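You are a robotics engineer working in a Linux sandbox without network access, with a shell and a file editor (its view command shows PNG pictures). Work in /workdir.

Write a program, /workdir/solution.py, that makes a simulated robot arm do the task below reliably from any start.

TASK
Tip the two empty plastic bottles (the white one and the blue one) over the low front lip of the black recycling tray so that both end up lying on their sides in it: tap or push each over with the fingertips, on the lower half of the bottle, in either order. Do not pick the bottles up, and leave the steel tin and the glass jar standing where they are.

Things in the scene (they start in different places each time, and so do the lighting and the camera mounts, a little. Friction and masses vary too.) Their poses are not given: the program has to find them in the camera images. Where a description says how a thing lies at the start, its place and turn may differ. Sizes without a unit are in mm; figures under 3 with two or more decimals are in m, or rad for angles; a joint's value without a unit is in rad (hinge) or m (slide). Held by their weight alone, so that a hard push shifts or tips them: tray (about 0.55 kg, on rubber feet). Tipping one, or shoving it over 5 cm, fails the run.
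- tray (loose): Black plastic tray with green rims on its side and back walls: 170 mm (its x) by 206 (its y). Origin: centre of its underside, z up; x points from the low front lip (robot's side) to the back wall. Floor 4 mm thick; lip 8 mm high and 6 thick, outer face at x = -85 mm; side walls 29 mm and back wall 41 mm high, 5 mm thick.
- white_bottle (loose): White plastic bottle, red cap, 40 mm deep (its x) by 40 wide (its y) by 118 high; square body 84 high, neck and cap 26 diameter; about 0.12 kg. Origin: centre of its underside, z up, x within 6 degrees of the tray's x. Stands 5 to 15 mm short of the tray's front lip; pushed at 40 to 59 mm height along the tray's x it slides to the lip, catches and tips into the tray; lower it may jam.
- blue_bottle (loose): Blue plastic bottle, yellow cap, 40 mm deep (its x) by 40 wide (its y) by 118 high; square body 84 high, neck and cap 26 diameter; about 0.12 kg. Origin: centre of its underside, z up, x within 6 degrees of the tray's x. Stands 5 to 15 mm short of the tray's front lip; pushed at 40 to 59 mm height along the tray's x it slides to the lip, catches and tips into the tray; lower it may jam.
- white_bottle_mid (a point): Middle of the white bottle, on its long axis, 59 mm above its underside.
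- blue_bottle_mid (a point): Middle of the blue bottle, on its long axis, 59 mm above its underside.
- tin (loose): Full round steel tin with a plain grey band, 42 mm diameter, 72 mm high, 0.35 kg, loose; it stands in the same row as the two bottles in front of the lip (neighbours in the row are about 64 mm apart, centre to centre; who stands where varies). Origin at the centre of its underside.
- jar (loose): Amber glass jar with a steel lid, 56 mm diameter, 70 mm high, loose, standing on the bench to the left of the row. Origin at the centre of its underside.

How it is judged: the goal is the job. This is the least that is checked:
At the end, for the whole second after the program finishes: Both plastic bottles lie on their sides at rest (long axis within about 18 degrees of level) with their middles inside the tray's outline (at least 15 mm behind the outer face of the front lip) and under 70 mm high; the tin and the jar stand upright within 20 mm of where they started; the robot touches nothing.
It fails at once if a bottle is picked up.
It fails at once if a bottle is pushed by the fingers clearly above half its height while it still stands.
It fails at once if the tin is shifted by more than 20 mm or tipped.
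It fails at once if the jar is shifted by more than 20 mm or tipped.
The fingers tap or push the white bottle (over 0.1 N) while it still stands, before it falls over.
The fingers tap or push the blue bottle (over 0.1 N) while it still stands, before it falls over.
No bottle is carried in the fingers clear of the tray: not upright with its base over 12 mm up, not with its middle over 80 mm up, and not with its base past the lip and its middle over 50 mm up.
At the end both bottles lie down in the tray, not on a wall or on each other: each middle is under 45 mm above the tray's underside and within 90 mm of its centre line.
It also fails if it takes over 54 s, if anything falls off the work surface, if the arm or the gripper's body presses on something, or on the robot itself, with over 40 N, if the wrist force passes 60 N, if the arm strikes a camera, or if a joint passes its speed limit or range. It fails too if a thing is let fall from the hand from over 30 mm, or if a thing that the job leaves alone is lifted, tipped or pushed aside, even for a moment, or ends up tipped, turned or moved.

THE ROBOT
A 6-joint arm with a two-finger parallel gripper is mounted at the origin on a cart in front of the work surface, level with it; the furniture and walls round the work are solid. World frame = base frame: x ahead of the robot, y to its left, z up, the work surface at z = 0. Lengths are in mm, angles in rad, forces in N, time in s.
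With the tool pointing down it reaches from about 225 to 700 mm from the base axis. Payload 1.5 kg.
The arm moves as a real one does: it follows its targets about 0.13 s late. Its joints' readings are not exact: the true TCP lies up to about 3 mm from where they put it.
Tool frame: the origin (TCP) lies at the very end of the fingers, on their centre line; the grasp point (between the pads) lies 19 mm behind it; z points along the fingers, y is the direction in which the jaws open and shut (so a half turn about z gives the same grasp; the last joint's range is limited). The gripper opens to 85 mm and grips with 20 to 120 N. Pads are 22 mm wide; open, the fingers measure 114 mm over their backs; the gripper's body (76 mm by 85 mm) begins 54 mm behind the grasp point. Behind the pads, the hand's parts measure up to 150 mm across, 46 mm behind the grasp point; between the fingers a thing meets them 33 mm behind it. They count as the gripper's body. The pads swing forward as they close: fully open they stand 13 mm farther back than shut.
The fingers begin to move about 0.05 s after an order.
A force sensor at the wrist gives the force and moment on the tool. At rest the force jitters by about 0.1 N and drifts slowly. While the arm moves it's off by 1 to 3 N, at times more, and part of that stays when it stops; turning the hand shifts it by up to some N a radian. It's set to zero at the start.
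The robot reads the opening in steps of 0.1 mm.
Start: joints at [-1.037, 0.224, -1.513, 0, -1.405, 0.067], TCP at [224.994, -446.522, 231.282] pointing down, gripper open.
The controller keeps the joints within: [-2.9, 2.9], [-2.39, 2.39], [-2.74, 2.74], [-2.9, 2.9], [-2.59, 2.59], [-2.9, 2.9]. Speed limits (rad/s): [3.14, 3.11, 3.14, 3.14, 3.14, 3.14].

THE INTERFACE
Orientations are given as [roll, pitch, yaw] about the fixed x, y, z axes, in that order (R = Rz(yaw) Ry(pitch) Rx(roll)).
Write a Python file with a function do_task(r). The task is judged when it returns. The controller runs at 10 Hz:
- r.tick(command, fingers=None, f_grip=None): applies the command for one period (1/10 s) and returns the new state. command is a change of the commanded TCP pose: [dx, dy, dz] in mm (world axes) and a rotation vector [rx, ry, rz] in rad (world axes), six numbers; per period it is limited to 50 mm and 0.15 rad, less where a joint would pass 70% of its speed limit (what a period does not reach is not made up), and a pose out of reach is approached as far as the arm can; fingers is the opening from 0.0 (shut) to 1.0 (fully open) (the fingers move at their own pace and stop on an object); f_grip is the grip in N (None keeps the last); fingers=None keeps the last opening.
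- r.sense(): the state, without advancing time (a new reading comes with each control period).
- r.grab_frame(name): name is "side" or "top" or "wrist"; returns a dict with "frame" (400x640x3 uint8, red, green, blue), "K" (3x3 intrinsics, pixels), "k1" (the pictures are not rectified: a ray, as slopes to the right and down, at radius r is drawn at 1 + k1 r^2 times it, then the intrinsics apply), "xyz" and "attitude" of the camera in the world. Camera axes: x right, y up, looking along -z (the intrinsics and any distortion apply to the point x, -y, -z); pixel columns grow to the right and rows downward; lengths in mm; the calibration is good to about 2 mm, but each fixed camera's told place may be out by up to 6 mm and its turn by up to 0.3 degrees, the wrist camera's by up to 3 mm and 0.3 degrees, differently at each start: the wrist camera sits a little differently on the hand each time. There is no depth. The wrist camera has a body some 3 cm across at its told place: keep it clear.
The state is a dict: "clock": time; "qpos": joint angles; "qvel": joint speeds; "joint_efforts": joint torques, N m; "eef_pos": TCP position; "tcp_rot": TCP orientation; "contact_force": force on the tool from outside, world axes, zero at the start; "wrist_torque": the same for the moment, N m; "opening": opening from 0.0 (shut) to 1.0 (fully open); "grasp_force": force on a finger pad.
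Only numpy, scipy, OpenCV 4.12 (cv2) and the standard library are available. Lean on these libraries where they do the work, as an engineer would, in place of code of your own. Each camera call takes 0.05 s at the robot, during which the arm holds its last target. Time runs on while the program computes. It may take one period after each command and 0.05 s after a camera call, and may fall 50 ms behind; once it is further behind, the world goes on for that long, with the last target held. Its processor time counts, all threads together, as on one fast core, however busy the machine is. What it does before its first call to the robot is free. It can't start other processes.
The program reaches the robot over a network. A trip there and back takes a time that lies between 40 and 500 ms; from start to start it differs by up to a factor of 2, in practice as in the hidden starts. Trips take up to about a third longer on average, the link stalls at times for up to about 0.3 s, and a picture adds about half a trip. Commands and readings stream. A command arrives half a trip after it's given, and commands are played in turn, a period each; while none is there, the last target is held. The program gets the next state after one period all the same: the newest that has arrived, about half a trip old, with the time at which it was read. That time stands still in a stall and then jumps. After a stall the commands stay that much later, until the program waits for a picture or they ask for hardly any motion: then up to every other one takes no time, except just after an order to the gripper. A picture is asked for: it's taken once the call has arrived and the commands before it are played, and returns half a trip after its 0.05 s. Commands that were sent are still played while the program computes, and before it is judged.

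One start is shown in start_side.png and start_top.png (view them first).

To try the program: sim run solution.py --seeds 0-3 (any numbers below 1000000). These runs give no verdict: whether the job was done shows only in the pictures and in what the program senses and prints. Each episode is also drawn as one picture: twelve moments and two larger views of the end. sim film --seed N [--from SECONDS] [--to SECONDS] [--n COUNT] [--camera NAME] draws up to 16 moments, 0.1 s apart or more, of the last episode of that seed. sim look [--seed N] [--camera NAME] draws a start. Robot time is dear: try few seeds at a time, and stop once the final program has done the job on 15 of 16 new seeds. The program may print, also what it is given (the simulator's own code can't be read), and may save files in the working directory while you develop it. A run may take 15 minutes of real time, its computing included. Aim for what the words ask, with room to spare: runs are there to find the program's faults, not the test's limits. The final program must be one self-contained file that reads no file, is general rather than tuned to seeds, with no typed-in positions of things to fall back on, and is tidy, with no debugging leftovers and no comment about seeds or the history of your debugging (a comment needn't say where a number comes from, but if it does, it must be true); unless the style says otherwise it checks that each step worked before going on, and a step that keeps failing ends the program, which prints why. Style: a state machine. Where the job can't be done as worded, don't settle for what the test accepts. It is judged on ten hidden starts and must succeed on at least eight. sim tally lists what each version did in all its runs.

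View /workdir/start_side.png

View /workdir/start_top.png

```bash
cd /workdir; ls -la; sim --help; sim run --help; sim look --help; sim film --help; python3 -V; nproc
```

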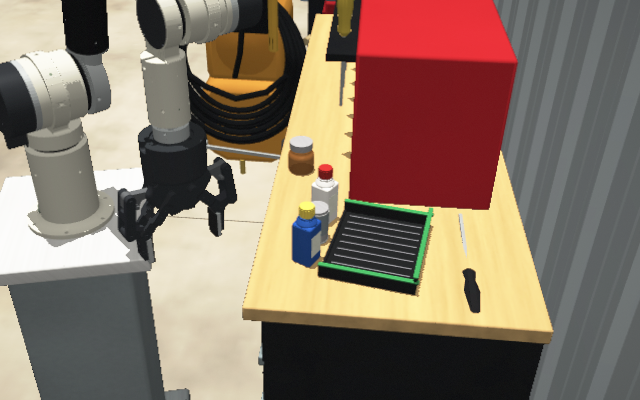

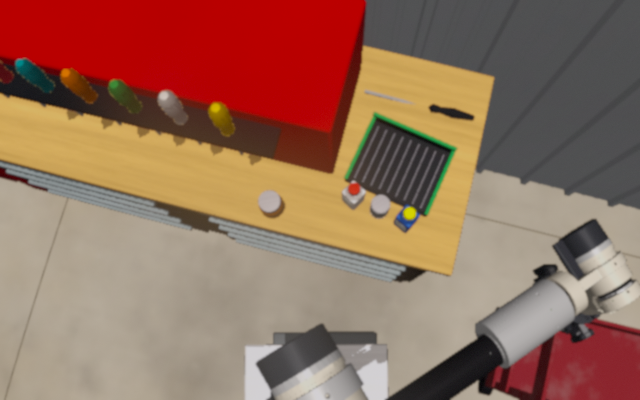

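```text
total 568
drwxr-xr-x  3 agent agent   4096 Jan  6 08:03 .
drwxr-xr-x 23 root  root    4096 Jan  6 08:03 ..
drwxr-xr-x  2 agent agent   4096 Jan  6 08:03 pics
-rw-r--r--  1 agent agent 291739 Jan  1  1970 start_side.png
-rw-r--r--  1 agent agent 273794 Jan  1  1970 start_top.png
usage: sim [-h] {run,look,film,tally} ...

positional arguments:
  {run,look,film,tally}

options:
  -h, --help            show this help message and exit
usage: sim run [-h] [--seeds SEEDS] [--film] program

positional arguments:
  program

options:
  -h, --help     show this help message and exit
  --seeds SEEDS
  --film
usage: sim look [-h] [--seed SEED] [--camera CAMERA]

options:
  -h, --help       show this help message and exit
  --seed SEED
  --camera CAMERA
usage: sim film [-h] [--seed SEED] [--from START] [--to STOP] [--n N]
                [--camera CAMERA]

options:
  -h, --help       show this help message and exit
  --seed SEED
  --from START
  --to STOP
  --n N
  --camera CAMERA
Python 3.13.15
4
```

```bash
cd /workdir; mkdir -p d; cat > probe.py <<'E'
import numpy as np, cv2, pickle, time
def do_task(r):
    s=r.sense(); print(s)
    out={}
    for n in ("side","top","wrist"):
        f=r.grab_frame(n); out[n]=f
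        print(n,{k:v for k,v in f.items() if k!='frame'}, r.sense()['clock'])
    pickle.dump(out,open('d/p_%d.pkl'%int(time.time()*10),'wb'))
E
sim run probe.py --seeds 0-3; ls d pics
```

```text
seed 0: ran (1.92 s)
  peaks (forces smoothed over 0.04 s; joint_speed as a share of its limit): {'wrist_N': 0.02, 'joint_speed': 0.0}
  printed:
    {'clock': 0.0, 'qpos': array([-1.03740392e+00,  2.24360147e-01, -1.51386568e+00,  1.15565213e-04,
           -1.40459857e+00,  6.65896494e-02]), 'qvel': array([ 3.57756317e-04, -1.72642336e-04, -8.48321068e-04, -1.78549696e-04,
           -8.29930636e-06,  4.43398435e-04]), 'joint_efforts': array([ 7.34907919e-03, -1.82966565e+01,  1.26702580e+01, -5.93386328e-01,
           -9.77197352e-03,  3.60711337e-03]), 'eef_pos': array([ 224.88520192, -446.27259407,  230.71808384]), 'tcp_rot': array([-3.14156092e+00,  1.23659286e-03, -1.10401274e+00]), 'contact_force': array([0., 0., 0.]), 'wrist_torque': array([-8.49357425e-05, -1.19507303e-03,  7.22912106e-04]), 'grasp_force': 0.0, 'opening': 1.0005386416861828}
    side {'K': array([[683.85550959,   0.        , 312.86782446],
           [  0.        , 683.85550959, 185.353475  ],
           [  0.        ,   0.        ,   1.        ]]), 'k1': 0.0517807462784126, 'xyz': array([  261.82507292, -1135.98339443,   778.42706734]), 'attitude': array([ 0.99600741,  0.01994747, -0.18668523])} 0.1583
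    top {'K': array([[602.45365255,   0.        , 327.06604413],
           [  0.        , 602.45365255, 207.38445622],
           [  0.        ,   0.        ,   1.        ]]), 'k1': -0.11456475660073673, 'xyz': array([ 220.85532435,  -27.20370066, 1356.93111485]), 'attitude': array([ 0.19114906, -0.00238575, -1.5682172 ])} 0.3583
    wrist {'K': array([[348.5026909 ,   0.        , 321.46882633],
           [  0.        , 348.5026909 , 197.56817795],
           [  0.        ,   0.        ,   1.        ]]), 'k1': 0.026438342673605605, 'xyz': array([ 243.82354793, -511.9231549 ,  373.84738803]), 'attitude': array([-2.69189220e-01, -2.57131358e-04, -2.67586219e+00])} 0.5667
seed 1: ran (1.75 s)
  peaks (forces smoothed over 0.04 s; joint_speed as a share of its limit): {'wrist_N': 0.02, 'joint_speed': 0.0}
  printed:
    {'clock': 0.0, 'qpos': array([-1.03739916e+00,  2.24364511e-01, -1.51387232e+00,  1.10825390e-04,
           -1.40459722e+00,  6.66022445e-02]), 'qvel': array([-1.15022943e-04,  1.60634070e-04, -7.47485402e-04,  7.75367910e-05,
            1.30729780e-03,  1.03993729e-03]), 'joint_efforts': array([ 9.29539799e-03, -1.83084258e+01,  1.26747002e+01, -5.92053432e-01,
            1.46033899e-04,  8.37506211e-03]), 'eef_pos': array([ 224.88496603, -446.27035981,  230.71333848]), 'tcp_rot': array([-3.14156624e+00,  1.24592021e-03, -1.10401979e+00]), 'contact_force': array([0., 0., 0.]), 'wrist_torque': array([0.01385158, 0.00923385, 0.00521943]), 'grasp_force': 0.0, 'opening': 1.0005386416861828}
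    side {'K': array([[683.85550959,   0.        , 312.86782446],
           [  0.        , 683.85550959, 185.353475  ],
           [  0.        ,   0.        ,   1.        ]]), 'k1': 0.0517807462784126, 'xyz': array([  279.40737736, -1130.99179163,   801.62963116]), 'attitude': array([ 0.96322638,  0.00930007, -0.16800385])} 0.1167
    top {'K': array([[602.45365255,   0.        , 327.06604413],
           [  0.        , 602.45365255, 207.38445622],
           [  0.        ,   0.        ,   1.        ]]), 'k1': -0.11456475660073673, 'xyz': array([ 220.63155459,  -37.89429521, 1352.44736241]), 'attitude': array([ 0.1667266 , -0.00353564, -1.58985556])} 0.2667
    wrist {'K': array([[348.5026909 ,   0.        , 321.46882633],
           [  0.        , 348.5026909 , 197.56817795],
           [  0.        ,   0.        ,   1.        ]]), 'k1': 0.026438342673605605, 'xyz': array([ 243.8216969 , -511.92397838,  373.85009371]), 'attitude': array([-2.69188913e-01, -2.57268034e-04, -2.67586248e+00])} 0.4167
seed 2: ran (1.77 s)
  peaks (forces smoothed over 0.04 s; joint_speed as a share of its limit): {'wrist_N': 0.02, 'joint_speed': 0.0}
  printed:
    {'clock': 0.0, 'qpos': array([-1.03739275e+00,  2.24364674e-01, -1.51386926e+00,  1.15121165e-04,
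           -1.40460240e+00,  6.66060647e-02]), 'qvel': array([-2.00279961e-04, -2.66219838e-04,  2.71092771e-04,  3.52663320e-04,
            9.76024549e-04, -5.93132586e-05]), 'joint_efforts': array([ 7.38132200e-03, -1.83163374e+01,  1.26699073e+01, -5.93565253e-01,
           -8.95757206e-03, -6.44818730e-03]), 'eef_pos': array([ 224.88871032, -446.26784618,  230.7143485 ]), 'tcp_rot': array([-3.14156217e+00,  1.24847835e-03, -1.10401791e+00]), 'contact_force': array([0., 0., 0.]), 'wrist_torque': array([-0.00021264,  0.00201233,  0.00151749]), 'grasp_force': 0.0, 'opening': 1.0005386416861828}
    side {'K': array([[683.85550959,   0.        , 312.86782446],
           [  0.        , 683.85550959, 185.353475  ],
           [  0.        ,   0.        ,   1.        ]]), 'k1': 0.0517807462784126, 'xyz': array([  284.48644895, -1136.04444349,   796.71670504]), 'attitude': array([ 1.0027657 ,  0.01411603, -0.1756183 ])} 0.125
    top {'K': array([[602.45365255,   0.        , 327.06604413],
           [  0.        , 602.45365255, 207.38445622],
           [  0.        ,   0.        ,   1.        ]]), 'k1': -0.11456475660073673, 'xyz': array([ 206.90347724,  -45.4188608 , 1381.31633403]), 'attitude': array([ 0.18619185,  0.0082338 , -1.59977972])} 0.2833
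    wrist {'K': array([[348.5026909 ,   0.        , 321.46882633],
           [  0.        , 348.5026909 , 197.56817795],
           [  0.        ,   0.        ,   1.        ]]), 'k1': 0.026438342673605605, 'xyz': array([ 243.81881705, -511.92290763,  373.85296674]), 'attitude': array([-2.69189370e-01, -2.57276878e-04, -2.67586225e+00])} 0.4333
seed 3: ran (1.71 s)
  peaks (forces smoothed over 0.04 s; joint_speed as a share of its limit): {'wrist_N': 0.02, 'joint_speed': 0.0}
  printed:
    {'clock': 0.0, 'qpos': array([-1.03739737e+00,  2.24363817e-01, -1.51387401e+00,  1.14580023e-04,
           -1.40459081e+00,  6.65997355e-02]), 'qvel': array([-3.12871278e-04,  3.81708616e-04, -8.88485946e-05,  4.88756404e-04,
            4.26702721e-04,  1.01238268e-04]), 'joint_efforts': array([-1.30676532e-04, -1.83296295e+01,  1.26678853e+01, -5.83495888e-01,
           -4.72224043e-03, -1.27010382e-03]), 'eef_pos': array([ 224.88742299, -446.27051883,  230.71280243]), 'tcp_rot': array([-3.14156218e+00,  1.24076939e-03, -1.10401611e+00]), 'contact_force': array([0., 0., 0.]), 'wrist_torque': array([-0.01090458,  0.00170796,  0.00831283]), 'grasp_force': 0.0, 'opening': 1.0005386416861828}
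    side {'K': array([[683.85550959,   0.        , 312.86782446],
           [  0.        , 683.85550959, 185.353475  ],
           [  0.        ,   0.        ,   1.        ]]), 'k1': 0.0517807462784126, 'xyz': array([  261.43906082, -1138.50117245,   793.41321182]), 'attitude': array([ 0.98561157, -0.02478232, -0.16797898])} 0.1083
    top {'K': array([[602.45365255,   0.        , 327.06604413],
           [  0.        , 602.45365255, 207.38445622],
           [  0.        ,   0.        ,   1.        ]]), 'k1': -0.11456475660073673, 'xyz': array([ 222.15378756,  -45.84498223, 1376.23323893]), 'attitude': array([ 0.17367892,  0.00494957, -1.58312067])} 0.25
    wrist {'K': array([[348.5026909 ,   0.        , 321.46882633],
           [  0.        , 348.5026909 , 197.56817795],
           [  0.        ,   0.        ,   1.        ]]), 'k1': 0.026438342673605605, 'xyz': array([ 243.82188201, -511.92250018,  373.84904848]), 'attitude': array([-2.69189272e-01, -2.57296525e-04, -2.67586217e+00])} 0.3833
4 run
d:
p_17992226135.pkl
p_17992226137.pkl
p_17992226138.pkl

pics:
```

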